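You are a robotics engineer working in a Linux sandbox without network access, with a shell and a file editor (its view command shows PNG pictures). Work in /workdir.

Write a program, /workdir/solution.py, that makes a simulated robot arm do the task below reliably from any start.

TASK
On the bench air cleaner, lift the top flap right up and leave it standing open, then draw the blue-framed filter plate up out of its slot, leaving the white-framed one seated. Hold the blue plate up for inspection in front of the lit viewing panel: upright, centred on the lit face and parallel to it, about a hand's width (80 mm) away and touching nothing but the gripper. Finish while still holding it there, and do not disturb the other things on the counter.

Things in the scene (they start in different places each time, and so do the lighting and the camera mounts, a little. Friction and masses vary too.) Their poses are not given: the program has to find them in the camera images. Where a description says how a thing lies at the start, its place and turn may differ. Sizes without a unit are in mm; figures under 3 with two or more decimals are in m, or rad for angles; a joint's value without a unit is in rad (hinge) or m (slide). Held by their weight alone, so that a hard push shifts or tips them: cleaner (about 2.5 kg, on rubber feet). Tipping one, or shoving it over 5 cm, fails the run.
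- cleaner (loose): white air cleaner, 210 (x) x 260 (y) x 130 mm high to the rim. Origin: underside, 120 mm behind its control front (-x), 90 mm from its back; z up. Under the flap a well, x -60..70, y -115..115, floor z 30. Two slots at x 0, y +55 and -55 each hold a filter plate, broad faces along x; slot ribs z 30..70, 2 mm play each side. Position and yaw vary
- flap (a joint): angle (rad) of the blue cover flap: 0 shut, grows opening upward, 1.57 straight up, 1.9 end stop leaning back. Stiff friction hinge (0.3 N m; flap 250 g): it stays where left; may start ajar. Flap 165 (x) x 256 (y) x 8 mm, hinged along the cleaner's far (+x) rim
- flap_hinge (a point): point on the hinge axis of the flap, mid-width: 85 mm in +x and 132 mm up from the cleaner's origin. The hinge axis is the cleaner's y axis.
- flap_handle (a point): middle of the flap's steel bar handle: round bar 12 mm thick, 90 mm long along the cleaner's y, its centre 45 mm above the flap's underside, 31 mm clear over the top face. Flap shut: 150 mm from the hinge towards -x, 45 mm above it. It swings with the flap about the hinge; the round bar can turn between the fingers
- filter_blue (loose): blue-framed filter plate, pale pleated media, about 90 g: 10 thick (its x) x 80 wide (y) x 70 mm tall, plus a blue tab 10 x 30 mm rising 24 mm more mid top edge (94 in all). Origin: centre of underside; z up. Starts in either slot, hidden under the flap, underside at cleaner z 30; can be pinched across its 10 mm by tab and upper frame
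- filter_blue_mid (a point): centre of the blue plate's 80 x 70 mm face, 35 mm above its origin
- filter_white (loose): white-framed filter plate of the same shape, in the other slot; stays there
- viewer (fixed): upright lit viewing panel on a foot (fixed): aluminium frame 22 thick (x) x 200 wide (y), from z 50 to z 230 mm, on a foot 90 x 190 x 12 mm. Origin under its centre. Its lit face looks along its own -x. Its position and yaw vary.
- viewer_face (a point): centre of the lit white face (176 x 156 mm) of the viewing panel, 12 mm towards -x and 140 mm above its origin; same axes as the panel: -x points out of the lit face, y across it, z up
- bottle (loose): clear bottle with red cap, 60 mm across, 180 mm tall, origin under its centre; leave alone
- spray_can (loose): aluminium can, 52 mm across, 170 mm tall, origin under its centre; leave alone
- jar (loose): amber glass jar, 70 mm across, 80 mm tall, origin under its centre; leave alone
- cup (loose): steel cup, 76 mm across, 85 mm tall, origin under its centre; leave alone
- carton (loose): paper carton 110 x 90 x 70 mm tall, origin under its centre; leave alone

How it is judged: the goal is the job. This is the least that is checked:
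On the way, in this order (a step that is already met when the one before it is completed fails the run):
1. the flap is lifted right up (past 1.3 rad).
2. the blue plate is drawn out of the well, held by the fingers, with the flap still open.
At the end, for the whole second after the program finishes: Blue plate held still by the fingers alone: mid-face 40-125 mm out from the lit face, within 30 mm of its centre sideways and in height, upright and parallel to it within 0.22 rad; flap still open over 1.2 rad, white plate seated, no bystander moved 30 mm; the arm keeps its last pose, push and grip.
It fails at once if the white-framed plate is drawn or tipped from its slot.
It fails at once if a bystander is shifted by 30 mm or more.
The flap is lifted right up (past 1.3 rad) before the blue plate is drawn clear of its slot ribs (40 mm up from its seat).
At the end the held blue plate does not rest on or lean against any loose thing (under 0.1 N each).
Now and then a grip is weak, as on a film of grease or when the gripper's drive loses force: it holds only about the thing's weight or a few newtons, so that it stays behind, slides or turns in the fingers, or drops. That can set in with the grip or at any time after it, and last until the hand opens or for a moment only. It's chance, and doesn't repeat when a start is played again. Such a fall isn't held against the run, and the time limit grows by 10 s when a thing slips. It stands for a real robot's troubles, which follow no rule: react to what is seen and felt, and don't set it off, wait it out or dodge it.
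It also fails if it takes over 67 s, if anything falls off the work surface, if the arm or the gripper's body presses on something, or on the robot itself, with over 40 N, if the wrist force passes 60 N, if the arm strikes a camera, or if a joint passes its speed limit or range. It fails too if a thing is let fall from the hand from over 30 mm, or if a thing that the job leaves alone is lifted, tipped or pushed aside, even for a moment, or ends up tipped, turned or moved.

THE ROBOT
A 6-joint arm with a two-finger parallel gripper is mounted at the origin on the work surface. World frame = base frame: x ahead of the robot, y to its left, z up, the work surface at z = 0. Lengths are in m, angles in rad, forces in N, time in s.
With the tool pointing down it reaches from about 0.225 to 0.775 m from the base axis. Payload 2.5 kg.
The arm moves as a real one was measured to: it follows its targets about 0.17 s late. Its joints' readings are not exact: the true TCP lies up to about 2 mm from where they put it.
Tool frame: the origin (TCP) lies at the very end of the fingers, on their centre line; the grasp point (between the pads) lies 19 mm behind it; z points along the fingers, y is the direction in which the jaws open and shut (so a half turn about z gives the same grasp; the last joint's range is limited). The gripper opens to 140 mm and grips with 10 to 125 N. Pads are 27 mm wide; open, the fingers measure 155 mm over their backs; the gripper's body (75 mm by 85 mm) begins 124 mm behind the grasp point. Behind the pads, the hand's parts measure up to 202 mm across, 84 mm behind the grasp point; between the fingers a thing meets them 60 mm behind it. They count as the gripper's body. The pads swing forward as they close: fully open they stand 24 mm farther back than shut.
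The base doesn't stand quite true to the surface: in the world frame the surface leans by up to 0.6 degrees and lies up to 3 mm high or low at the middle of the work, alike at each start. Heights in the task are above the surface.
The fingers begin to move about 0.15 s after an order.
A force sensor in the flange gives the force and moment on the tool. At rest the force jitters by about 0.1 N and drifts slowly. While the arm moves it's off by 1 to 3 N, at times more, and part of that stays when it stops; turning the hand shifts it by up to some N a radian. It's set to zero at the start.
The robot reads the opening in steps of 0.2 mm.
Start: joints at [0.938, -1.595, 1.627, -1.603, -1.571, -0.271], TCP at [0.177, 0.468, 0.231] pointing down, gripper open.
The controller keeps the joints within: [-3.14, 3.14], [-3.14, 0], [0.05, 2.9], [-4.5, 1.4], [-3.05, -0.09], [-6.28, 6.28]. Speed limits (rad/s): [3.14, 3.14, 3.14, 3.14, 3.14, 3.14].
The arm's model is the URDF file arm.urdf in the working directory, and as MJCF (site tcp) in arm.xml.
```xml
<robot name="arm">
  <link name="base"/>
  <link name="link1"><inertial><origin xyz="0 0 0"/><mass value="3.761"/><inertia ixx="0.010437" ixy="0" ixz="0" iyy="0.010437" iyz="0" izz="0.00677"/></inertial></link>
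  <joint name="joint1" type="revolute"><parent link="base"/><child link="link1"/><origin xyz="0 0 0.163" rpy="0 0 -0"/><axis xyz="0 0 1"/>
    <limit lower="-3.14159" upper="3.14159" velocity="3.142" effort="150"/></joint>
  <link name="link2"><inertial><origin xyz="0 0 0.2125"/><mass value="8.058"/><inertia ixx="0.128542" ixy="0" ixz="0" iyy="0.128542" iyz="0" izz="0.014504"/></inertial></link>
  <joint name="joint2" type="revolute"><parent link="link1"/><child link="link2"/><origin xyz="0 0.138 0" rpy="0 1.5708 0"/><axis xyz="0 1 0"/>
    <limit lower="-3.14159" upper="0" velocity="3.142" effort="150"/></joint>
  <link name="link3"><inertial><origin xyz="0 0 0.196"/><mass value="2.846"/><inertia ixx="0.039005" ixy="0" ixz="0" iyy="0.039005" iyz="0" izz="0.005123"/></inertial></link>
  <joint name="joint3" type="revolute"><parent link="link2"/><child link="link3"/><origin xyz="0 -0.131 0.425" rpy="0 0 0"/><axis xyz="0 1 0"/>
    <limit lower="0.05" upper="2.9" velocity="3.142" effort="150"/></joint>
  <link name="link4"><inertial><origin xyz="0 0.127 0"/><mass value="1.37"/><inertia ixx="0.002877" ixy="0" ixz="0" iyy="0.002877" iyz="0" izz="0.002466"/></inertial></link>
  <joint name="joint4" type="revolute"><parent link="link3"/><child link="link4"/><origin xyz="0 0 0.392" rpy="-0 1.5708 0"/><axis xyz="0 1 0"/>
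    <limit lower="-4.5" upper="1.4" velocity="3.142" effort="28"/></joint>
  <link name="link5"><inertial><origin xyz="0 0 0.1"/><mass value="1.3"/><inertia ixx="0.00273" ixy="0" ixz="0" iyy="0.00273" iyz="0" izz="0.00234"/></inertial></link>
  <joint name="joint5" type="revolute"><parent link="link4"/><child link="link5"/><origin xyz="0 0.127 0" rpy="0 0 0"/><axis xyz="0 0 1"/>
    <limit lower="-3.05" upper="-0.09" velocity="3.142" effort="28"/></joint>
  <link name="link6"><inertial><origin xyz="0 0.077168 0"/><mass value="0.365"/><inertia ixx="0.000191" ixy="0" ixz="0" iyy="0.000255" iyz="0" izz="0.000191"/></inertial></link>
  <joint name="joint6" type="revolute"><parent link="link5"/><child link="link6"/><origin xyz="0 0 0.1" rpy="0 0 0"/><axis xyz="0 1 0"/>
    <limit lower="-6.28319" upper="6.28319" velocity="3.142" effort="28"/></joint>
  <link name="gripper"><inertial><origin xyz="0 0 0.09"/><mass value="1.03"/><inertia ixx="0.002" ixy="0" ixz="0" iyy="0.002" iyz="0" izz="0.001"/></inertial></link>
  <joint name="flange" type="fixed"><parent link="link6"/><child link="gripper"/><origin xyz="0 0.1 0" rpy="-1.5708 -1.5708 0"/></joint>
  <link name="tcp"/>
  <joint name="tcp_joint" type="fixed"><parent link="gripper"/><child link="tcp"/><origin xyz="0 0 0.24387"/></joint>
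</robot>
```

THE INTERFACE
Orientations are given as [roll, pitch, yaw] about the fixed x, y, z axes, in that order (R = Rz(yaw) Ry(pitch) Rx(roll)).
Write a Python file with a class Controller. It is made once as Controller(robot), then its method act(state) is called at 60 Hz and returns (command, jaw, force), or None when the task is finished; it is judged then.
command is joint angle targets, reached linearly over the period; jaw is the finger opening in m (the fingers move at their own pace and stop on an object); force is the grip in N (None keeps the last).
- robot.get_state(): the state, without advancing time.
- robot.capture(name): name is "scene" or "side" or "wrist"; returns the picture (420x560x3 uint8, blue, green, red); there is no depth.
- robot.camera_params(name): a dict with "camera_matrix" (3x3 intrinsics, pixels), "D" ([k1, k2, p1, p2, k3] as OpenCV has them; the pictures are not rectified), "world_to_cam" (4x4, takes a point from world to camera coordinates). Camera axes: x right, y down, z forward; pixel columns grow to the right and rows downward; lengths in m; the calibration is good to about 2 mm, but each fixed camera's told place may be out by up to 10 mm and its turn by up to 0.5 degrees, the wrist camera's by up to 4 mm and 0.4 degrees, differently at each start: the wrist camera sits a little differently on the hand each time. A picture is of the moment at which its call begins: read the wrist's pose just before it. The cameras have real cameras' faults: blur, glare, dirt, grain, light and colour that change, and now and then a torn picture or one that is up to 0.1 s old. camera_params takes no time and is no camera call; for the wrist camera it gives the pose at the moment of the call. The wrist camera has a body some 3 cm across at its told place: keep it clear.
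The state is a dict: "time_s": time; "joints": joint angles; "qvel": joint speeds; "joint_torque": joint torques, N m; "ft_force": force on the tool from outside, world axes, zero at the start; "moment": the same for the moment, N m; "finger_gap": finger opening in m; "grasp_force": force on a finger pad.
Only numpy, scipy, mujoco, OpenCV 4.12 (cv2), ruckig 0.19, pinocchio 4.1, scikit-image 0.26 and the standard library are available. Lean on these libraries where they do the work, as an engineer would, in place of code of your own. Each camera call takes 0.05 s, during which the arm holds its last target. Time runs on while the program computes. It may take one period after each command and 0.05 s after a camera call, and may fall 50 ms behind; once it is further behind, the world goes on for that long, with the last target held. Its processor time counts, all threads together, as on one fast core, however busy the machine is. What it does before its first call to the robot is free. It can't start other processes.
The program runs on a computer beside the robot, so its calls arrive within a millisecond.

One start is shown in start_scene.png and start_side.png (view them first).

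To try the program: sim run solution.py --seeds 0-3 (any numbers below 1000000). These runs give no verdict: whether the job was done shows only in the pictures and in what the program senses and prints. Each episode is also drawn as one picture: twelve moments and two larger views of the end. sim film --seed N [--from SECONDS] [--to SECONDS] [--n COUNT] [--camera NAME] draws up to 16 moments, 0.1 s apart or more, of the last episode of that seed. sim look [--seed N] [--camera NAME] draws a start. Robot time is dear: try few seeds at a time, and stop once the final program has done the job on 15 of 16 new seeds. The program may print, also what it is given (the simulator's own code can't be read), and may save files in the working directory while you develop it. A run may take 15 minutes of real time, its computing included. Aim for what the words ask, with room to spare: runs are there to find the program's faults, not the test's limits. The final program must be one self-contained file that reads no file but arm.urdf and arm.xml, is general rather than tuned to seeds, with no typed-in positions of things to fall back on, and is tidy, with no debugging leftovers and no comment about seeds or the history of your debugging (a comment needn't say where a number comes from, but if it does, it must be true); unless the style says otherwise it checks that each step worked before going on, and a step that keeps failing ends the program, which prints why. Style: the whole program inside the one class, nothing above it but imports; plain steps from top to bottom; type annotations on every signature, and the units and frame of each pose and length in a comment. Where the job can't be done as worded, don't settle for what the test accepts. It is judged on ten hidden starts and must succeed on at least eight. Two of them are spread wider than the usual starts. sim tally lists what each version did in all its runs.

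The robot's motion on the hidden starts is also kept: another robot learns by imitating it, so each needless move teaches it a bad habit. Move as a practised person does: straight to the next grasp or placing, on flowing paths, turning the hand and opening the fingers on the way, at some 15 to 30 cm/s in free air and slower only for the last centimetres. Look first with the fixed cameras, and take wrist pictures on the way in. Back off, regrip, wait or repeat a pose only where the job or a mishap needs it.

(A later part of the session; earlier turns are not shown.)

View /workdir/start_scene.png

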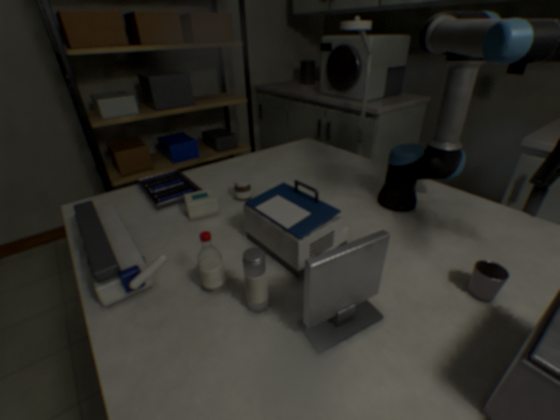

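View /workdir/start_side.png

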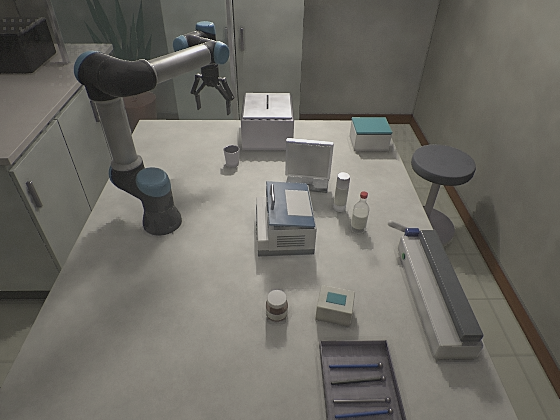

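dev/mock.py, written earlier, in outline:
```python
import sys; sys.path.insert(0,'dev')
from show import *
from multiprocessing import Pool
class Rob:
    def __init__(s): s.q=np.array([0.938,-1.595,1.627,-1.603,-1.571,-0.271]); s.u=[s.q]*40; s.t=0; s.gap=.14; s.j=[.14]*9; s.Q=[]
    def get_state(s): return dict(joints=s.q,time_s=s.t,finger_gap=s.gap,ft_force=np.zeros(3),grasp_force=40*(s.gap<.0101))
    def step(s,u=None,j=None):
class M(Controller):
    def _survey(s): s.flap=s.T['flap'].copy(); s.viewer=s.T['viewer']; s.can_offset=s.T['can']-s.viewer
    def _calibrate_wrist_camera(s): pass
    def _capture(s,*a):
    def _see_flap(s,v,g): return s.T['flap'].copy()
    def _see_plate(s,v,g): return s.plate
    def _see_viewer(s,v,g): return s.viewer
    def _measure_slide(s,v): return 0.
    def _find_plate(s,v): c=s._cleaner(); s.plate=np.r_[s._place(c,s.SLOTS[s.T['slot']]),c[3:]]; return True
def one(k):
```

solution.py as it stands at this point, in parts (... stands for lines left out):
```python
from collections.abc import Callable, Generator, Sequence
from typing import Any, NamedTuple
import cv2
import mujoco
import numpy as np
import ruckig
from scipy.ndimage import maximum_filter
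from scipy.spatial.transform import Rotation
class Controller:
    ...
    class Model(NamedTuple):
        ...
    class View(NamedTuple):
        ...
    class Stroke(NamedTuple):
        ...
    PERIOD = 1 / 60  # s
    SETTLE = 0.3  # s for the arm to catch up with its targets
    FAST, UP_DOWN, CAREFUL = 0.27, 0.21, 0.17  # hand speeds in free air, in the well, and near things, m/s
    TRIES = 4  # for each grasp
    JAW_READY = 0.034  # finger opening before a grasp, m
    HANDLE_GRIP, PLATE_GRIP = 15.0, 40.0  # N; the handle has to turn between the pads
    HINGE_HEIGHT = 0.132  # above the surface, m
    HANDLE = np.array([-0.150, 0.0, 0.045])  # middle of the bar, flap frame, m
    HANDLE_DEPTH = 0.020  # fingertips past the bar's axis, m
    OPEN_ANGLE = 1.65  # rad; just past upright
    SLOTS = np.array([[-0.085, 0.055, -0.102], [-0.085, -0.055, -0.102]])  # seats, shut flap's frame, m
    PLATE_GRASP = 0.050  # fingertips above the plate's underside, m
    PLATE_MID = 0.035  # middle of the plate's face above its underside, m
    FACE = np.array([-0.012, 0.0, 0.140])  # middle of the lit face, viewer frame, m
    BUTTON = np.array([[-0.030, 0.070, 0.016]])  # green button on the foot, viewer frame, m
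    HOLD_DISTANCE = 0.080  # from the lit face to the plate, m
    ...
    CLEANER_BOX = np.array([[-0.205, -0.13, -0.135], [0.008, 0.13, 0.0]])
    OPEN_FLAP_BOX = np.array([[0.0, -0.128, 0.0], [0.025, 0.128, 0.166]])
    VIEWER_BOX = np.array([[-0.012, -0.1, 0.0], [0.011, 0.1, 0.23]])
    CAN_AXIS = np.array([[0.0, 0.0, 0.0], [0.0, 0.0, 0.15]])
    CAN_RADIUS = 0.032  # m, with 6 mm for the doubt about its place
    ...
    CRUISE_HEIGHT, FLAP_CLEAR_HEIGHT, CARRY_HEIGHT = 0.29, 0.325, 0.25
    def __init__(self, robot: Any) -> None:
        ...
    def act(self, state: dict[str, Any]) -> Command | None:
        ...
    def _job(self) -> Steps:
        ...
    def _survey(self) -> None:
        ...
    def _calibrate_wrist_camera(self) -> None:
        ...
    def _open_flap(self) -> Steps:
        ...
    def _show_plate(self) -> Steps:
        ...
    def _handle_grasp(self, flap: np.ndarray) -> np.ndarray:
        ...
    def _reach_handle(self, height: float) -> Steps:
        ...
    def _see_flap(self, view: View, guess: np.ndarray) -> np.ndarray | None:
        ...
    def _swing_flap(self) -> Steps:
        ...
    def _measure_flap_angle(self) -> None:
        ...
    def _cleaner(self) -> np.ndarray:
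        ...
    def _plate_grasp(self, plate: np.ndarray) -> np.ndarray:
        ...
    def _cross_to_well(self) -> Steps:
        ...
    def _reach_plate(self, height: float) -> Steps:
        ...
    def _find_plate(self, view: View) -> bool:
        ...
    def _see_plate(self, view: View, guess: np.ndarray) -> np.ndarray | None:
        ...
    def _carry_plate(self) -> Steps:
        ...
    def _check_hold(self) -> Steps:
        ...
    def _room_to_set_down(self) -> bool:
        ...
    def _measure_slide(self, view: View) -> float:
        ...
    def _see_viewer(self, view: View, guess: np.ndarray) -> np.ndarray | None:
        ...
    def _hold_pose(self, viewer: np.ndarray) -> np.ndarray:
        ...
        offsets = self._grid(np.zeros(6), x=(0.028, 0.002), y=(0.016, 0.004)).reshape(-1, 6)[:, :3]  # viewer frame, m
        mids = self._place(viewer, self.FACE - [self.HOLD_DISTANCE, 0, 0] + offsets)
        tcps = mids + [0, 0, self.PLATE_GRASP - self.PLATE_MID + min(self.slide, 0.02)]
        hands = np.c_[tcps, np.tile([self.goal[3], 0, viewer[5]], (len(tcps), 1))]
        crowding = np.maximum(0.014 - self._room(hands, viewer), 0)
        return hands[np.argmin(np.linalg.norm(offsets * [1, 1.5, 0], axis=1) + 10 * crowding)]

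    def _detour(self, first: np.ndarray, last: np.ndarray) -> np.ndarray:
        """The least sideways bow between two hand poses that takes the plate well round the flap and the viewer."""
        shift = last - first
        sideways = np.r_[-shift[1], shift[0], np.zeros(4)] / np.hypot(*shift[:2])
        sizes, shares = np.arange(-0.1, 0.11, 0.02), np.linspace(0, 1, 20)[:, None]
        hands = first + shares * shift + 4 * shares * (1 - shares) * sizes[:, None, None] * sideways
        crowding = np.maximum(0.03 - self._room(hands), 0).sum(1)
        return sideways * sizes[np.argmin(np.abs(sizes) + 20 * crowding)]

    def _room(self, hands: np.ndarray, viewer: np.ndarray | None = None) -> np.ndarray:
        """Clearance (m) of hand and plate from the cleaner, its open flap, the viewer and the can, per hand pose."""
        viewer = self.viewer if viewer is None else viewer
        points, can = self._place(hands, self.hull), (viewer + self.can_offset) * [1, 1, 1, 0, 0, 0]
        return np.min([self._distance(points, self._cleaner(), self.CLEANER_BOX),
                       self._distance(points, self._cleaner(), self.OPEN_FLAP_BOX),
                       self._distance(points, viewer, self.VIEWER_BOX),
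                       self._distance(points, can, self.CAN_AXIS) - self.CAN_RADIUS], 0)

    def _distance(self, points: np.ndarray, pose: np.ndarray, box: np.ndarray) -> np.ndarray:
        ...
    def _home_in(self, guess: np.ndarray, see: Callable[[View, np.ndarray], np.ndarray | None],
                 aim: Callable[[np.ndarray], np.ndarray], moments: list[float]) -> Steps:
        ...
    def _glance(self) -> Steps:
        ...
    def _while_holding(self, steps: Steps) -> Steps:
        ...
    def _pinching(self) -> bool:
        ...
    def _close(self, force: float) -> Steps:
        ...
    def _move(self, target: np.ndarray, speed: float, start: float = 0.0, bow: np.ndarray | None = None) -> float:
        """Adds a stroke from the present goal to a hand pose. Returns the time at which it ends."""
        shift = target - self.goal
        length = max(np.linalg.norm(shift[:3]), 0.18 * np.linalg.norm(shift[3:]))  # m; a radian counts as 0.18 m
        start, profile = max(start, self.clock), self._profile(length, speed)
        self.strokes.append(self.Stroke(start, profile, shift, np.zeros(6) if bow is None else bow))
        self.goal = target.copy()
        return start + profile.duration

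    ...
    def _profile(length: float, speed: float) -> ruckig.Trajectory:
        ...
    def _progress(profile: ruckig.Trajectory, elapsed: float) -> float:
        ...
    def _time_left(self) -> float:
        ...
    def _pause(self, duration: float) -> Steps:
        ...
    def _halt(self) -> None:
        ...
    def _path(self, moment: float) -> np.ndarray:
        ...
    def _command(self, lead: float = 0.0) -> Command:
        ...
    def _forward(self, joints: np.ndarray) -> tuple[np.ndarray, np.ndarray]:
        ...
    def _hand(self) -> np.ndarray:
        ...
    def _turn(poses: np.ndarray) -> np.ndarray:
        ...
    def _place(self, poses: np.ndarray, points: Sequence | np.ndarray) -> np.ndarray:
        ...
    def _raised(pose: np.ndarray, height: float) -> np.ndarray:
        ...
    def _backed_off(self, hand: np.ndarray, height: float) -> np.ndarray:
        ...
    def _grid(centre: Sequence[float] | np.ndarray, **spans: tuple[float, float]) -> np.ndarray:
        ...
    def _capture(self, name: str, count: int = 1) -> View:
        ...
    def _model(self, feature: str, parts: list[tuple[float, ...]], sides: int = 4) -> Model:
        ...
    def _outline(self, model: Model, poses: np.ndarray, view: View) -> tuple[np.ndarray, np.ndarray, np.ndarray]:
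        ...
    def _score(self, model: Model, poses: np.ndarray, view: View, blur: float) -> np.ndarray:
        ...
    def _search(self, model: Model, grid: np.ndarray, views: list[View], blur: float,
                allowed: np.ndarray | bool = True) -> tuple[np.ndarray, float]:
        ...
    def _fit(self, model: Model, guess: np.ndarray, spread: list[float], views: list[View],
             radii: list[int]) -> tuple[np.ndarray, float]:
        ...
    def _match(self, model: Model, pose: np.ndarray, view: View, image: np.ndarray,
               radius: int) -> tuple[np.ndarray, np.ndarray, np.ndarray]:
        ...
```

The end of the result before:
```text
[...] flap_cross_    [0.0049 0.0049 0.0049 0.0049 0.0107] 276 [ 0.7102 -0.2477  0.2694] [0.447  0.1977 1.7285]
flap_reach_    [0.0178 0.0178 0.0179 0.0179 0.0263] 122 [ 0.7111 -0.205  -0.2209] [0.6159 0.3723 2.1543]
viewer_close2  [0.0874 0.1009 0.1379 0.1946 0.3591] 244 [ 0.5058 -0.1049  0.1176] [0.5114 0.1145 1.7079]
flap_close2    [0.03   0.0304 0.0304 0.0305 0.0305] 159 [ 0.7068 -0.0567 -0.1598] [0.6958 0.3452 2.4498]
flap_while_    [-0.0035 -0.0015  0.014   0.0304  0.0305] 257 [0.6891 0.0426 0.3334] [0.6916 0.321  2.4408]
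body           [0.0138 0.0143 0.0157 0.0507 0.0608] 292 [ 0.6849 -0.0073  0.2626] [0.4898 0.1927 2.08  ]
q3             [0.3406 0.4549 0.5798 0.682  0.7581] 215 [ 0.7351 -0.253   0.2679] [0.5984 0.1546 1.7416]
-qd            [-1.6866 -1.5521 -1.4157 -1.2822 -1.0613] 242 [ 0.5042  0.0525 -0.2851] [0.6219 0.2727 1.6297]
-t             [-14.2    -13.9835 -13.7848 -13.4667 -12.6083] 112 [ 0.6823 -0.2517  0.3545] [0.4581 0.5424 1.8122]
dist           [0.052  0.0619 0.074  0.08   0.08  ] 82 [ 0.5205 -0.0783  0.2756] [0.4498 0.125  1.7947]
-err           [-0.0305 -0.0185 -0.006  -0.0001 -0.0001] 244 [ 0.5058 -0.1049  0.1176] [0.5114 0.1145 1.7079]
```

```bash
cd /workdir; cat > dev/mock2.py <<'E'
from mock import *
import mock
od=Controller._detour
def det(s,a,b):
    r=od(s,a,b); print('  bow',r[:2],'from',a,'to',b); return r
if __name__=='__main__':
    res=Pool(4).map(one,range(300)); M._detour=det
    for k,o,f,v in res:
        if min(o['flap_while_'],o['viewer_while_'])<.018: print(k,'%.4f %.4f'%(o['flap_while_'],o['viewer_while_']),f[[0,1,5]],v[[0,1,5]]); one(k)
E
python3 dev/mock2.py
```

```text
1 -0.0015 0.0440 [ 0.4877  0.0088 -0.1294] [0.6505 0.2798 1.7395]
  bow [-0.0639  0.0769] from [ 0.3963 -0.0348  0.25   -0.      0.     -0.1294] to [ 0.6659  0.1891  0.25   -0.      0.      1.7395]
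8 0.0111 0.0181 [0.5716 0.0953 0.2193] [0.6573 0.3306 1.7192]
  bow [-0.0489  0.0872] from [ 0.4766  0.1305  0.25   -0.      0.      0.2193] to [ 0.6709  0.2396  0.25   -0.      0.      1.7192]
20 0.0140 0.0320 [ 0.5584 -0.0994  0.0172] [0.5613 0.1426 1.2787]
  bow [-0.0862  0.0507] from [ 0.4725 -0.0458  0.25   -0.      0.      0.0172] to [ 0.5383  0.0659  0.25   -0.      0.      1.2787]
82 0.0092 0.0160 [ 0.5205 -0.0783  0.2756] [0.4498 0.125  1.7947]
  bow [-0.0959  0.0284] from [ 0.4238 -0.0485  0.25   -0.      0.      0.2756] to [ 0.4562  0.0608  0.25   -0.      0.      1.7947]
88 0.0003 0.0297 [ 0.5377 -0.0098  0.1435] [0.6387 0.1858 1.3747]
  bow [-0.0339  0.0941] from [ 0.4458  0.0325  0.25   -0.      0.      0.1435] to [ 0.6208  0.0956  0.25   -0.      0.      1.3747]
111 -0.0019 0.0432 [ 0.523  -0.2074  0.1202] [0.6748 0.1899 2.1869]
  bow [-0.0807  0.059 ] from [ 0.4452 -0.2722  0.25   -0.      0.      0.1202] to [ 0.7279  0.1148  0.25   -0.      0.      2.1869]
170 -0.0030 0.0168 [0.5185 0.0318 0.0685] [0.6648 0.2691 1.9059]
  bow [-0.0214  0.056 ] from [ 0.43    0.0808  0.25   -0.      0.      0.0685] to [ 0.695   0.1822  0.25   -0.      0.      1.9059]
184 0.0088 0.0428 [ 0.485  -0.054   0.1655] [0.6668 0.252  1.659 ]
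  bow [-0.0524  0.0851] from [ 0.3921 -0.0138  0.25   -0.      0.      0.1655] to [ 0.6749  0.1604  0.25   -0.      0.      1.659 ]
242 0.0192 0.0028 [ 0.5042  0.0525 -0.2851] [0.6219 0.2727 1.6297]
  bow [-0.0211  0.0772] from [ 0.4381  0.1292  0.25   -0.      0.     -0.2851] to [ 0.6273  0.1809  0.25   -0.      0.      1.6297]
244 0.0106 0.0046 [ 0.5058 -0.1049  0.1176] [0.5114 0.1145 1.7079]
  bow [-0.0541  0.0589] from [ 0.4149 -0.0602  0.25   -0.      0.      0.1176] to [ 0.5363  0.0513  0.25   -0.      0.      1.7079]
257 -0.0035 0.0216 [0.6891 0.0426 0.3334] [0.6916 0.321  2.4408]
  bow [-0.0911  0.0412] from [ 0.6268 -0.0372  0.25   -0.1817  0.      0.3334] to [ 0.7619  0.2616  0.25   -0.1817  0.      2.4408]
```

```bash
cd /workdir; python3 - <<'E'
s=open('solution.py').read()
def sub(a,b,new):
    global s
    i=s.index(a); j=s.index(b,i); s=s[:i]+new+s[j:]
def rep(a,b):
    global s
    assert a in s,a
    s=s.replace(a,b)
sub('''    def _detour(''','''    def _room(''','''    def _detour(self, first: np.ndarray, last: np.ndarray) -> np.ndarray:
        """The least bow in the path between two hand poses that takes the plate well round the flap and the viewer."""
        shift, shares = last - first, np.linspace(0, 1, 24)[:, None]
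        line = first + shares * shift
        if self._room(line).min() > 0.03:  # m
            return np.zeros(6)
        bows = self._grid(np.zeros(6), x=(0.12, 0.02), y=(0.12, 0.02), yaw=(0.3, 0.3)).reshape(-1, 6)
        bows = bows[np.abs(bows[:, :2] @ shift[:2]) <= shift[:2] @ shift[:2] / 4]  # none that doubles back
        room = self._room(line + 4 * shares * (1 - shares) * bows[:, None]).min(1)
        return bows[np.argmin(np.linalg.norm(bows * [1, 1, 0, 0, 0, 0.1], axis=1) + 10 * np.maximum(0.03 - room, 0))]

''')
rep('''        shift = target - self.goal
        length = max(np.linalg.norm(shift[:3]), 0.18 * np.linalg.norm(shift[3:]))  # m; a radian counts as 0.18 m
        start, profile = max(start, self.clock), self._profile(length, speed)
        self.strokes.append(self.Stroke(start, profile, shift, np.zeros(6) if bow is None else bow))
''','''        shift, bow = target - self.goal, np.zeros(6) if bow is None else bow
        travel = np.linalg.norm([shift[:3], 2.5 * bow[:3]])  # m, about the bowed path's length
        length = max(travel, 0.18 * np.linalg.norm(shift[3:]))  # m; a radian counts as 0.18 m
        start, profile = max(start, self.clock), self._profile(length, speed)
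        self.strokes.append(self.Stroke(start, profile, shift, bow))
''')
open('solution.py','w').write(s)
E
sed -i 's/r=od(s,a,b); print(.  bow.,r\[:2\],/import time; t=time.time(); r=od(s,a,b); print("  bow",r[[0,1,5]],round(time.time()-t,3),/' dev/mock2.py; python3 dev/mock2.py; python3 dev/mock.py
```

```text
20 0.0134 0.0320 [ 0.5584 -0.0994  0.0172] [0.5613 0.1426 1.2787]
  bow [-0.02  0.04  0.  ] 0.074 from [ 0.4725 -0.0458  0.25   -0.      0.      0.0172] to [ 0.5383  0.0659  0.25   -0.      0.      1.2787]
82 0.0091 0.0160 [ 0.5205 -0.0783  0.2756] [0.4498 0.125  1.7947]
  bow [-0.04  0.02  0.3 ] 0.049 from [ 0.4238 -0.0485  0.25   -0.      0.      0.2756] to [ 0.4562  0.0608  0.25   -0.      0.      1.7947]
88 0.0135 0.0193 [ 0.5377 -0.0098  0.1435] [0.6387 0.1858 1.3747]
  bow [-0.06  0.12 -0.3 ] 0.106 from [ 0.4458  0.0325  0.25   -0.      0.      0.1435] to [ 0.6208  0.0956  0.25   -0.      0.      1.3747]
170 0.0176 0.0049 [0.5185 0.0318 0.0685] [0.6648 0.2691 1.9059]
  bow [-0.08  0.08 -0.3 ] 0.176 from [ 0.43    0.0808  0.25   -0.      0.      0.0685] to [ 0.695   0.1822  0.25   -0.      0.      1.9059]
242 0.0157 0.0155 [ 0.5042  0.0525 -0.2851] [0.6219 0.2727 1.6297]
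  bow [-0.04  0.08  0.3 ] 0.097 from [ 0.4381  0.1292  0.25   -0.      0.     -0.2851] to [ 0.6273  0.1809  0.25   -0.      0.      1.6297]
244 0.0106 0.0131 [ 0.5058 -0.1049  0.1176] [0.5114 0.1145 1.7079]
  bow [-0.04  0.06  0.3 ] 0.098 from [ 0.4149 -0.0602  0.25   -0.      0.      0.1176] to [ 0.5363  0.0513  0.25   -0.      0.      1.7079]
257 0.0143 0.0162 [0.6891 0.0426 0.3334] [0.6916 0.321  2.4408]
  bow [-0.12  0.04  0.  ] 0.199 from [ 0.6268 -0.0372  0.25   -0.1817  0.      0.3334] to [ 0.7619  0.2616  0.25   -0.1817  0.      2.4408]
viewer_job     [0.0227 0.0287 0.0407 0.0747 0.2022] 11 [ 0.516  -0.0853 -0.3582] [0.3305 0.3622 1.2415]
can            [0.0301 0.0321 0.0444 0.0805 0.1477] 257 [0.6891 0.0426 0.3334] [0.6916 0.321  2.4408]
viewer_reach_  [0.0226 0.0286 0.0407 0.0586 0.1094] 11 [ 0.516  -0.0853 -0.3582] [0.3305 0.3622 1.2415]
viewer_close   [0.1078 0.1768 0.1986 0.2252 0.3773] 28 [ 0.7185  0.0574 -0.3555] [0.4166 0.188  2.2888]
viewer_while_  [0.0049 0.016  0.028  0.044  0.044 ] 170 [0.5185 0.0318 0.0685] [0.6648 0.2691 1.9059]
viewer_pause   [0.1656 0.1862 0.2033 0.2839 0.4338] 88 [ 0.5377 -0.0098  0.1435] [0.6387 0.1858 1.3747]
viewer_cross_  [0.163  0.1858 0.2014 0.2836 0.4318] 88 [ 0.5377 -0.0098  0.1435] [0.6387 0.1858 1.3747]
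flap_cross_    [0.0049 0.0049 0.0049 0.0049 0.0107] 276 [ 0.7102 -0.2477  0.2694] [0.447  0.1977 1.7285]
flap_reach_    [0.0178 0.0178 0.0179 0.0179 0.0263] 122 [ 0.7111 -0.205  -0.2209] [0.6159 0.3723 2.1543]
viewer_close2  [0.0874 0.1009 0.1379 0.1946 0.3591] 244 [ 0.5058 -0.1049  0.1176] [0.5114 0.1145 1.7079]
flap_close2    [0.03   0.0304 0.0304 0.0305 0.0305] 159 [ 0.7068 -0.0567 -0.1598] [0.6958 0.3452 2.4498]
flap_while_    [0.0091 0.0135 0.023  0.0305 0.0305] 82 [ 0.5205 -0.0783  0.2756] [0.4498 0.125  1.7947]
body           [0.0138 0.0143 0.0157 0.0509 0.0608] 292 [ 0.6849 -0.0073  0.2626] [0.4898 0.1927 2.08  ]
q3             [0.3406 0.4549 0.5798 0.682  0.7581] 215 [ 0.7351 -0.253   0.2679] [0.5984 0.1546 1.7416]
-qd            [-1.9064 -1.7027 -1.4203 -1.2923 -1.0538] 170 [0.5185 0.0318 0.0685] [0.6648 0.2691 1.9059]
-t             [-14.3    -13.9843 -13.8333 -13.4683 -12.6417] 60 [ 0.5708 -0.26    0.3728] [0.6158 0.3985 2.4086]
dist           [0.052  0.0619 0.074  0.08   0.08  ] 82 [ 0.5205 -0.0783  0.2756] [0.4498 0.125  1.7947]
-err           [-0.0305 -0.0185 -0.006  -0.0001 -0.0001] 244 [ 0.5058 -0.1049  0.1176] [0.5114 0.1145 1.7079]
```

```bash
cd /workdir; awk 'length>120{print FILENAME": "FNR": "length}' solution.py; wc -l solution.py; sed -n 1,420p solution.py
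```

```text
solution.py: 315: 121
solution.py: 458: 121
solution.py: 635: 126
solution.py: 651: 125
solution.py: 670: 123
677 solution.py
from collections.abc import Callable, Generator, Sequence
from typing import Any, NamedTuple

import cv2
import mujoco
import numpy as np
import ruckig
from scipy.ndimage import maximum_filter
from scipy.spatial.transform import Rotation


class Controller:
    """Opens the air cleaner's flap, draws the blue plate and holds it up before the viewer.

    Lengths are in m, angles in rad, times in s and forces in N unless a comment says otherwise.
    A pose is [x, y, z, roll, pitch, yaw] in the world frame. It places one of these frames:
      hand:   origin at the TCP, x along the jaws' travel, y towards the wrist camera, z up the fingers
      flap:   origin at the middle of the hinge, axes of the cleaner when shut; pitch is the flap's angle
      plate, viewer, can: as in the task
    The steps are generators that yield one command per control period.
    """

    Command = tuple[np.ndarray, float, float]  # joint targets (rad), finger opening (m), grip (N)
    Steps = Generator[Command, None, Any]

    class Model(NamedTuple):
        """A thing's straight edges, in its own frame."""

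        ends: np.ndarray  # (edges, 2, 3), m
        normals: np.ndarray  # (edges, 2, 3), of the two faces that meet in the edge
        polarity: np.ndarray  # the feature is stronger inside the outline (1), weaker (-1) or either (0)
        feature: str  # which of a view's feature images shows the edges

    class View(NamedTuple):
        """A rectified picture and where it was taken from."""

        projection: np.ndarray  # 3 x 4, world frame (m) to pixels
        eye: np.ndarray  # camera position, world frame, m
        features: dict[str, np.ndarray]  # one image for each colour feature
        hand: np.ndarray  # the hand's pose at that moment

    class Stroke(NamedTuple):
        """One smooth move of the hand. Strokes that overlap in time add up to a flowing path."""

        start: float  # s
        profile: ruckig.Trajectory  # progress from 0 to 1
        shift: np.ndarray  # change of the hand's pose
        bow: np.ndarray  # the pose's offset from the straight line at half way

    PERIOD = 1 / 60  # s
    SETTLE = 0.3  # s for the arm to catch up with its targets
    FAST, UP_DOWN, CAREFUL = 0.27, 0.21, 0.17  # hand speeds in free air, in the well, and near things, m/s
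    TRIES = 4  # for each grasp
    JAW_READY = 0.034  # finger opening before a grasp, m
    HANDLE_GRIP, PLATE_GRIP = 15.0, 40.0  # N; the handle has to turn between the pads
    HINGE_HEIGHT = 0.132  # above the surface, m
    HANDLE = np.array([-0.150, 0.0, 0.045])  # middle of the bar, flap frame, m
    HANDLE_DEPTH = 0.020  # fingertips past the bar's axis, m
    OPEN_ANGLE = 1.65  # rad; just past upright
    SLOTS = np.array([[-0.085, 0.055, -0.102], [-0.085, -0.055, -0.102]])  # seats, shut flap's frame, m
    PLATE_GRASP = 0.050  # fingertips above the plate's underside, m
    PLATE_MID = 0.035  # middle of the plate's face above its underside, m
    FACE = np.array([-0.012, 0.0, 0.140])  # middle of the lit face, viewer frame, m
    BUTTON = np.array([[-0.030, 0.070, 0.016]])  # green button on the foot, viewer frame, m
    HOLD_DISTANCE = 0.080  # from the lit face to the plate, m
    # Obstacles as lowest and highest corner, m: two in the shut flap's frame, the others in their own.
    CLEANER_BOX = np.array([[-0.205, -0.13, -0.135], [0.008, 0.13, 0.0]])
    OPEN_FLAP_BOX = np.array([[0.0, -0.128, 0.0], [0.025, 0.128, 0.166]])
    VIEWER_BOX = np.array([[-0.012, -0.1, 0.0], [0.011, 0.1, 0.23]])
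    CAN_AXIS = np.array([[0.0, 0.0, 0.0], [0.0, 0.0, 0.15]])
    CAN_RADIUS = 0.032  # m, with 6 mm for the doubt about its place
    # TCP heights, world frame, m: over the viewer, over the open flap, and with the plate over the bottle
    CRUISE_HEIGHT, FLAP_CLEAR_HEIGHT, CARRY_HEIGHT = 0.29, 0.325, 0.25

    def __init__(self, robot: Any) -> None:
        cv2.setNumThreads(1)
        self.arm = mujoco.MjModel.from_xml_path("arm.xml")
        self.arm_data = mujoco.MjData(self.arm)
        # Parts of each thing, in mm in its own frame: lowest corner, highest corner, polarity.
        self.flap_model = self._model("blue", [(-165, -128, 0, 0, 128, 8, 1), (-94.5, -75, 7, -4, 75, 8, -1)])
        self.plate_model = self._model("blue", [(-5, -40, 64, 5, 40, 70, 1), (-5, -15, 70, 5, 15, 94, 1)])
        self.viewer_model = self._model("grey", [(-11, -100, 50, 11, 100, 230, 0), (-45, -95, 0, 45, 95, 12, -1)])
        self.viewer_front_model = self._model("grey", [
            (-10, -100, 50, 10, 100, 229, 0), (-12, -88, 62, -11, 88, 218, 0), (-45, -95, 0, -15, 95, 12, -1)])
        self.button_model = self._model("green", [(-35.5, 64.5, 12, -24.5, 75.5, 16, 1)])
        self.can_model = self._model("grey", [(-26, -26, 0, 26, 26, 120, 0), (-26, -26, 120, 26, 26, 170, -1)], 12)
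        self.pads_model = self._model(
            "grey", [(-77.5, -13.5, 24, -70, 13.5, 64, -1), (70, -13.5, 24, 77.5, 13.5, 64, -1)])
        # Points on the shut hand and the plate that it holds, hand frame, m.
        self.hull = np.array([[side * x, y, z] for x, width, z in (
            (0.005, 0.04, -0.05), (0.005, 0.04, -0.015), (0.012, 0.04, 0.02), (0.018, 0.014, 0.045),
            (0.036, 0.014, 0.075), (0.05, 0.014, 0.12), (0.063, 0.02, 0.16))
            for side in (-1, 1) for y in (-width, 0, width)])
        self.rectifiers: dict[str, tuple[np.ndarray, np.ndarray]] = {}
        self.mount_error = np.zeros(3)  # true minus told place of the wrist camera, hand frame, m
        self.flap = self.plate = self.viewer = np.zeros(6)  # poses, once seen
        self.can_offset = np.zeros(6)  # the can's pose minus the viewer's, so that both are corrected together
        self.slide = 0.0  # how far the plate has slid down in the fingers, m

        self.robot = robot
        self.state = robot.get_state()
        self.clock = 0.0  # s, the strokes' time
        self.joints = np.array(self.state["joints"])  # last targets, rad
        self.goal = self._hand()  # hand pose once all strokes are done
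        self.strokes: list[Controller.Stroke] = []
        self.jaw, self.grip = self.state["finger_gap"], self.HANDLE_GRIP
        self.free_force = np.zeros(3)  # sensor reading just before the last grasp, world axes, N
        self.steps = self._job()

    def act(self, state: dict[str, Any]) -> Command | None:
        # The strokes run on through a camera call, but a longer gap must not make the targets jump.
        self.clock += min(state["time_s"] - self.state["time_s"], 5 * self.PERIOD)
        self.state = state
        try:
            return next(self.steps, None)
        except RuntimeError as reason:
            print(f"Stopped: {reason}")
            return None

    # ------------------------------------------------------------------ the job

    def _job(self) -> Steps:
        self._survey()
        self._calibrate_wrist_camera()
        yield self._command()
        yield from self._open_flap()
        yield from self._show_plate()

    def _survey(self) -> None:
        """Finds the cleaner, the viewer and the can with the fixed cameras."""
        # Search grids over the work area (world frame; m, rad). The cleaner's front is on the robot's side,
        # and the lit face is the one that the side camera can see.
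        flaps = self._grid([0.62, 0, self.HINGE_HEIGHT, 0, 0.15, 0],
                           x=(0.28, 0.02), y=(0.4, 0.02), pitch=(0.15, 0.15), yaw=(0.8, 0.1))
        viewers = self._grid([0.54, 0.32, 0, 0, 0, 1.8], x=(0.29, 0.012), y=(0.29, 0.012), yaw=(1.0, 0.1))
        cans = self._grid([0.65, 0.15, 0, 0, 0, 0], x=(0.25, 0.007), y=(0.25, 0.007))
        for _ in range(self.TRIES):
            views = [self._capture("side", 3), self._capture("scene", 3)]
            flap, _ = self._search(self.flap_model, flaps, views, 2.5)
            self.flap, support = self._fit(self.flap_model, flap, [0.02, 0.02, 0.003, 0, 0.1, 0.1], views, [8, 4, 3])
            self.viewer, score = self._search(self.viewer_model, viewers, views, 1.5)
            if support > 0.25 and score > 0.35:
                break
        else:
            raise RuntimeError("the fixed cameras do not show the cleaner and the viewer")

        # The can is the tall bystander that may stand close before the viewer.
        before_viewer = ((cans[..., :3] - self.viewer[:3]) @ self._turn(self.viewer))[..., 0] < -0.08  # viewer frame, m
        off_cleaner = self._distance(cans[..., None, :3], self._cleaner(), self.CLEANER_BOX) > 0.03  # m
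        can, _ = self._search(self.can_model, cans, views, 1.5, before_viewer & off_cleaner)
        self.can_offset = can - self.viewer

    def _calibrate_wrist_camera(self) -> None:
        """The open pads are at a known place on the hand, so they show how the camera sits."""
        view = self._capture("wrist", 2)
        pads, support = self._fit(self.pads_model, view.hand, [0.004, 0.004, 0.004, 0, 0, 0], [view], [14, 6, 3])
        if support > 0.25:
            self.mount_error = (view.hand - pads)[:3] @ self._turn(view.hand)

    def _open_flap(self) -> Steps:
        height = self.CRUISE_HEIGHT
        for _ in range(self.TRIES):
            yield from self._reach_handle(height)
            gripped = yield from self._close(self.HANDLE_GRIP)
            opened = gripped and (yield from self._while_holding(self._swing_flap()))
            self.jaw = 0.025  # m; the flap's edge is close behind one finger
            yield from self._pause(0.12)
            if opened:
                return
            height = self.goal[2] + 0.05
            self._move(self._backed_off(self.goal, height), self.CAREFUL)
            yield from self._pause(self._time_left() + self.SETTLE)
            self._measure_flap_angle()
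            if self.flap[4] > self.OPEN_ANGLE - 0.1:
                return
        raise RuntimeError("the flap's handle keeps slipping from the fingers")

    def _show_plate(self) -> Steps:
        yield from self._cross_to_well()
        height = self.FLAP_CLEAR_HEIGHT
        for _ in range(self.TRIES):
            yield from self._reach_plate(height)
            gripped = yield from self._close(self.PLATE_GRIP)
            if gripped and (yield from self._while_holding(self._carry_plate())):
                return
            self.jaw = self.JAW_READY
            yield from self._pause(0.25)
            height = max(self.goal[2], self.plate[2] + 0.14)  # world frame, m; well above the tab
            self._move(self._raised(self.goal, height), self.FAST)
            yield from self._pause(self._time_left())
        raise RuntimeError("the blue plate keeps slipping from the fingers")

    # ------------------------------------------------------------------ the flap

    def _handle_grasp(self, flap: np.ndarray) -> np.ndarray:
        """Hand pose on the bar, leaning towards the robot if the open flap is too far for an upright hand."""
        farthest = self._place(np.r_[flap[:4], self.OPEN_ANGLE, flap[5]], self.HANDLE)
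        lean = np.clip(2.5 * (np.hypot(*farthest[:2]) - 0.70), 0, 0.24)
        on_bar = np.r_[self._place(flap, self.HANDLE), 0, -lean, flap[5]]
        return np.r_[self._place(on_bar, [0, 0, -self.HANDLE_DEPTH]), on_bar[3:]]

    def _reach_handle(self, height: float) -> Steps:
        """Goes over the bar at the given TCP height (world frame, m) and down astride it."""
        self.jaw = self.JAW_READY
        grasp = self._handle_grasp(self.flap)
        self._move(self._backed_off(self.goal, height), self.FAST)
        over = self._move(self._backed_off(grasp, height), self.FAST)
        down = self._move(grasp, self.CAREFUL, start=over - 0.3 if height - grasp[2] > 0.08 else over)
        moments = [over - 0.1, over + 0.12, down - 0.35]
        seen = yield from self._home_in(self.flap, self._see_flap, self._handle_grasp, moments)
        if seen is None:
            raise RuntimeError("the wrist camera does not show the flap")
        self.flap = seen
        yield from self._pause(self._time_left())

    def _see_flap(self, view: View, guess: np.ndarray) -> np.ndarray | None:
        pose, support = self._fit(self.flap_model, guess, [0.02, 0.02, 0.005, 0, 0.1, 0.1], [view], [28, 10, 4, 3])
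        return pose if support > 0.2 else None

    def _swing_flap(self) -> Steps:
        """Draws the bar round the hinge, giving way along the radius. Returns True at the open angle."""
        radius, first = np.linalg.norm(self.HANDLE), self.flap[4]
        profile = self._profile(abs(self.OPEN_ANGLE - first) * radius, self.CAREFUL)
        flap, start = self.flap.copy(), self.clock
        while self.clock < start + profile.duration + 0.1:
            flap[4] = first + (self.OPEN_ANGLE - first) * self._progress(profile, self.clock - start)
            outward = (self._place(self._hand(), [0, 0, self.HANDLE_DEPTH]) - flap[:3]) / radius
            push = (self.state["ft_force"] - self.free_force) @ outward
            flap[:3] += outward * (push - np.clip(push, -2.5, 2.5)) * 8e-4 * self.PERIOD  # 0.8 mm/s per N over 2.5 N
            self.goal = self._handle_grasp(flap)
            yield self._command()
        self.flap[4] = self.OPEN_ANGLE
        return True

    def _measure_flap_angle(self) -> None:
        views = [self._capture("side", 2), self._capture("scene", 2), self._capture("wrist", 2)]
        angles = self._grid(np.r_[self.flap[:4], 0.95, self.flap[5]], pitch=(1.0, 0.02))
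        self.flap[4] = self._search(self.flap_model, angles, views, 3)[0][4]

    # ------------------------------------------------------------------ the plate

    def _cleaner(self) -> np.ndarray:
        """Pose of the flap's frame when shut, which is fixed to the cleaner."""
        return self.flap * [1, 1, 1, 1, 0, 1]

    def _plate_grasp(self, plate: np.ndarray) -> np.ndarray:
        """Hand pose on the plate, leaning in the plate's plane if the viewer is too far for an upright hand."""
        hold = self._place(self.viewer, self.FACE - [self.HOLD_DISTANCE, 0, 0])
        lean = np.clip(3 * (np.hypot(*hold[:2]) - 0.745), 0, 0.25)
        return np.r_[self._place(plate, [0, 0, self.PLATE_GRASP]), -lean, 0, plate[5]]

    def _cross_to_well(self) -> Steps:
        """Lifts the hand off the bar and starts it over the flap's edge towards the well."""
        cleaner = self._cleaner()
        well = self._plate_grasp(np.r_[self._place(cleaner, self.SLOTS.mean(0)), cleaner[3:]])
        up = self._move(self._backed_off(self.goal, self.FLAP_CLEAR_HEIGHT), self.FAST)
        self._move(self._raised(well, self.FLAP_CLEAR_HEIGHT), self.FAST, start=up - 0.25)
        yield from self._pause(up - 0.05 - self.clock)
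        self.jaw = self.JAW_READY

    def _reach_plate(self, height: float) -> Steps:
        """Finds the blue plate, goes over it at a TCP height (world frame, m) and down astride it."""
        for _ in range(5):
            if self._find_plate((yield from self._glance())):
                break
            yield from self._pause(0.25)
        else:
            raise RuntimeError("the blue plate is not standing in a slot or on the counter below the hand")
        grasp = self._plate_grasp(self.plate)
        if self.plate[2] < 0.01 and self._room(grasp) < 0.012:
            raise RuntimeError("there is no room for the hand where the blue plate stands")
        self._move(self._raised(grasp, height), self.FAST)
        down = self._move(grasp, self.UP_DOWN, start=self.clock + self._time_left() - 0.35)
        moments = [down - 1.05, down - 0.8, down - 0.55]
        seen = yield from self._home_in(self.plate, self._see_plate, self._plate_grasp, moments)
        if seen is None:
            raise RuntimeError("the wrist camera has lost sight of the blue plate")
        self.plate = seen
        yield from self._pause(self._time_left())

    def _find_plate(self, view: View) -> bool:
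        """Looks for the plate in the two slots or, when the hand is away from the cleaner, on the counter."""
        cleaner = self._cleaner()
        if self._distance(np.r_[self.goal[:2], 0.1][None], cleaner, self.CLEANER_BOX) > 0:
            poses = self._grid(self.goal * [1, 1, 0, 0, 0, 1], x=(0.03, 0.002), y=(0.03, 0.002), yaw=(0.24, 0.08))
        else:
            seats = [np.r_[seat, cleaner[3:]] for seat in self._place(cleaner, self.SLOTS)]
            poses = np.array([self._grid(seat, x=(0.02, 0.002), y=(0.014, 0.002)) for seat in seats])
        scores = self._score(self.plate_model._replace(feature="violet"), poses, view, 2)
        self.plate = poses.reshape(-1, 6)[scores.argmax()]
        return bool(scores.max() > 0.1)

    def _see_plate(self, view: View, guess: np.ndarray) -> np.ndarray | None:
        pose, support = self._fit(self.plate_model, guess, [0.01, 0.01, 0.002, 0, 0, 0.03], [view], [16, 5, 3])
        return pose if support > 0.2 else None

    def _carry_plate(self) -> Steps:
        """Draws the plate up and brings it before the viewer. Returns whether it is held still there."""
        self.slide = 0.0
        hold = self._hold_pose(self.viewer)
        if np.linalg.norm((hold - self.goal)[:2]) < 0.03:  # m; it was standing right below
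            self._move(hold, self.CAREFUL)
        else:
            above = self._raised(hold, self.CARRY_HEIGHT)
            up = self._move(self._raised(self.goal, self.CARRY_HEIGHT), self.UP_DOWN)
            over = self._move(above, self.FAST, start=up - 0.5, bow=self._detour(self.goal, above))
            self._move(hold, self.CAREFUL, start=over - 0.2)
            moments = [over - 0.3, over - 0.1, over + 0.1]
            seen = yield from self._home_in(self.viewer, self._see_viewer, self._hold_pose, moments)
            if seen is not None:  # otherwise the fixed cameras' coarser sighting stands
                self.viewer = seen
        return (yield from self._check_hold())

    def _check_hold(self) -> Steps:
        """Makes up for a slide in the fingers. If it goes on, or the grip is slack, sets the plate down for a regrip."""
        for _ in range(3):
            yield from self._pause(self._time_left() + self.SETTLE)
            allowed_for, self.slide = self.slide, self._measure_slide(self._capture("wrist"))
            if self.state["grasp_force"] < self.PLATE_GRIP / 8 and self._room_to_set_down():
                break
            if abs(self.slide - allowed_for) < 0.0045:  # m
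                return True
            self._move(self._hold_pose(self.viewer), self.CAREFUL)
        if not self._room_to_set_down():
            raise RuntimeError("the blue plate keeps sliding, and there is no room to set it down")
        self._move(self._raised(self.goal, self.PLATE_GRASP + self.slide + 0.002), self.CAREFUL)  # 2 mm to spare
        yield from self._pause(self._time_left() + 0.1)
        return False

    def _room_to_set_down(self) -> bool:
        return bool(self._room(self._raised(self.goal, self.PLATE_GRASP)) > 0.015)

    def _measure_slide(self, view: View) -> float:
        """How far the plate has slid down (m), from where its far top corner shows between the fingers."""
        slides = np.arange(-0.01, 0.048, 0.001)
        unslid = view.hand * [1, 1, 1, 0, 0, 1] - [0, 0, self.PLATE_GRASP, 0, 0, 0]
        corners = self._place(unslid, [[[x, -0.04, 0.07 - slide] for x in (-0.003, -0.001, 0.001)] for slide in slides])
        pixels = (corners @ view.projection[:, :3].T + view.projection[:, 3]).astype("f4")
        colour = cv2.remap(view.features["violet"], pixels[..., :2] / pixels[..., 2:], None, cv2.INTER_LINEAR).mean(1)
        steps = colour[4:] - colour[:-4]
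        return max(slides[steps.argmax() + 2], 0.0) if steps.max() > 0.06 else self.slide

    def _see_viewer(self, view: View, guess: np.ndarray) -> np.ndarray | None:
        """The green button on the foot gives the place even in glare; the edges then give the turn."""
        poses = self._grid(guess, x=(0.036, 0.0015), y=(0.036, 0.0015))
        scores = self._score(self.button_model, poses, view, 2)
        if scores.max() < 0.012:
            return None
        pose = poses.reshape(-1, 6)[scores.argmax()]
        poses = self._grid(pose, yaw=(0.15, 0.01)).reshape(-1, 6)
        poses[:, :3] += self._place(pose, self.BUTTON) - self._place(poses, self.BUTTON)[:, 0]
        pose = poses[self._score(self.viewer_front_model, poses, view, 2).argmax()]
        return self._fit(self.viewer_front_model, pose, [0.002, 0.002, 0.001, 0, 0, 0.02], [view], [5, 3])[0]

    # ------------------------------------------------------------------ room to move

    def _hold_pose(self, viewer: np.ndarray) -> np.ndarray:
        """Hand pose that centres the plate 80 mm from the lit face, or as near to that as neighbours allow."""
        offsets = self._grid(np.zeros(6), x=(0.028, 0.002), y=(0.016, 0.004)).reshape(-1, 6)[:, :3]  # viewer frame, m
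        mids = self._place(viewer, self.FACE - [self.HOLD_DISTANCE, 0, 0] + offsets)
        tcps = mids + [0, 0, self.PLATE_GRASP - self.PLATE_MID + min(self.slide, 0.02)]
        hands = np.c_[tcps, np.tile([self.goal[3], 0, viewer[5]], (len(tcps), 1))]
        crowding = np.maximum(0.014 - self._room(hands, viewer), 0)
        return hands[np.argmin(np.linalg.norm(offsets * [1, 1.5, 0], axis=1) + 10 * crowding)]

    def _detour(self, first: np.ndarray, last: np.ndarray) -> np.ndarray:
        """The least bow in the path between two hand poses that takes the plate well round the flap and the viewer."""
        shift, shares = last - first, np.linspace(0, 1, 24)[:, None]
        line = first + shares * shift
        if self._room(line).min() > 0.03:  # m
            return np.zeros(6)
        bows = self._grid(np.zeros(6), x=(0.12, 0.02), y=(0.12, 0.02), yaw=(0.3, 0.3)).reshape(-1, 6)
        bows = bows[np.abs(bows[:, :2] @ shift[:2]) <= shift[:2] @ shift[:2] / 4]  # none that doubles back
        room = self._room(line + 4 * shares * (1 - shares) * bows[:, None]).min(1)
        return bows[np.argmin(np.linalg.norm(bows * [1, 1, 0, 0, 0, 0.1], axis=1) + 10 * np.maximum(0.03 - room, 0))]

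    def _room(self, hands: np.ndarray, viewer: np.ndarray | None = None) -> np.ndarray:
        """Clearance (m) of hand and plate from the cleaner, its open flap, the viewer and the can, per hand pose."""
        viewer = self.viewer if viewer is None else viewer
        points, can = self._place(hands, self.hull), (viewer + self.can_offset) * [1, 1, 1, 0, 0, 0]
        return np.min([self._distance(points, self._cleaner(), self.CLEANER_BOX),
                       self._distance(points, self._cleaner(), self.OPEN_FLAP_BOX),
                       self._distance(points, viewer, self.VIEWER_BOX),
                       self._distance(points, can, self.CAN_AXIS) - self.CAN_RADIUS], 0)

    def _distance(self, points: np.ndarray, pose: np.ndarray, box: np.ndarray) -> np.ndarray:
        """Least signed distance (m) of each set of points (world frame, m) from a box in the pose's frame."""
        local = (points - pose[:3]) @ self._turn(pose)
        beyond = np.maximum(box[0] - local, local - box[1])
        return (np.linalg.norm(np.maximum(beyond, 0), axis=-1) + np.minimum(beyond.max(-1), 0)).min(-1)

    # ------------------------------------------------------------------ motion

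    def _home_in(self, guess: np.ndarray, see: Callable[[View, np.ndarray], np.ndarray | None],
                 aim: Callable[[np.ndarray], np.ndarray], moments: list[float]) -> Steps:
        """Corrects the move under way from wrist pictures. Returns the thing's pose, or None if never seen.

        `see` finds the thing's pose near a guess and `aim` gives the hand's pose for it.
        The median of the sightings is used because a picture may be old or torn.
        """
        sightings = []
        for moment in moments:
            yield from self._pause(moment - self.clock)
            pose = see((yield from self._glance()), guess)
            if pose is not None:
                sightings.append(pose)
                guess = np.median(sightings, 0)
                self._move(aim(guess), self.CAREFUL)
        return guess if sightings else None

    def _glance(self) -> Steps:
        """Returns a wrist picture taken on the move. The target leads by half the call's length to keep the pace."""
        yield self._command(lead=0.025)
        return self._capture("wrist")

    def _while_holding(self, steps: Steps) -> Steps:
        """Runs the steps and returns their result, but halts and returns False once the fingers are empty."""
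        while self._pinching():
            try:
                yield next(steps)
```

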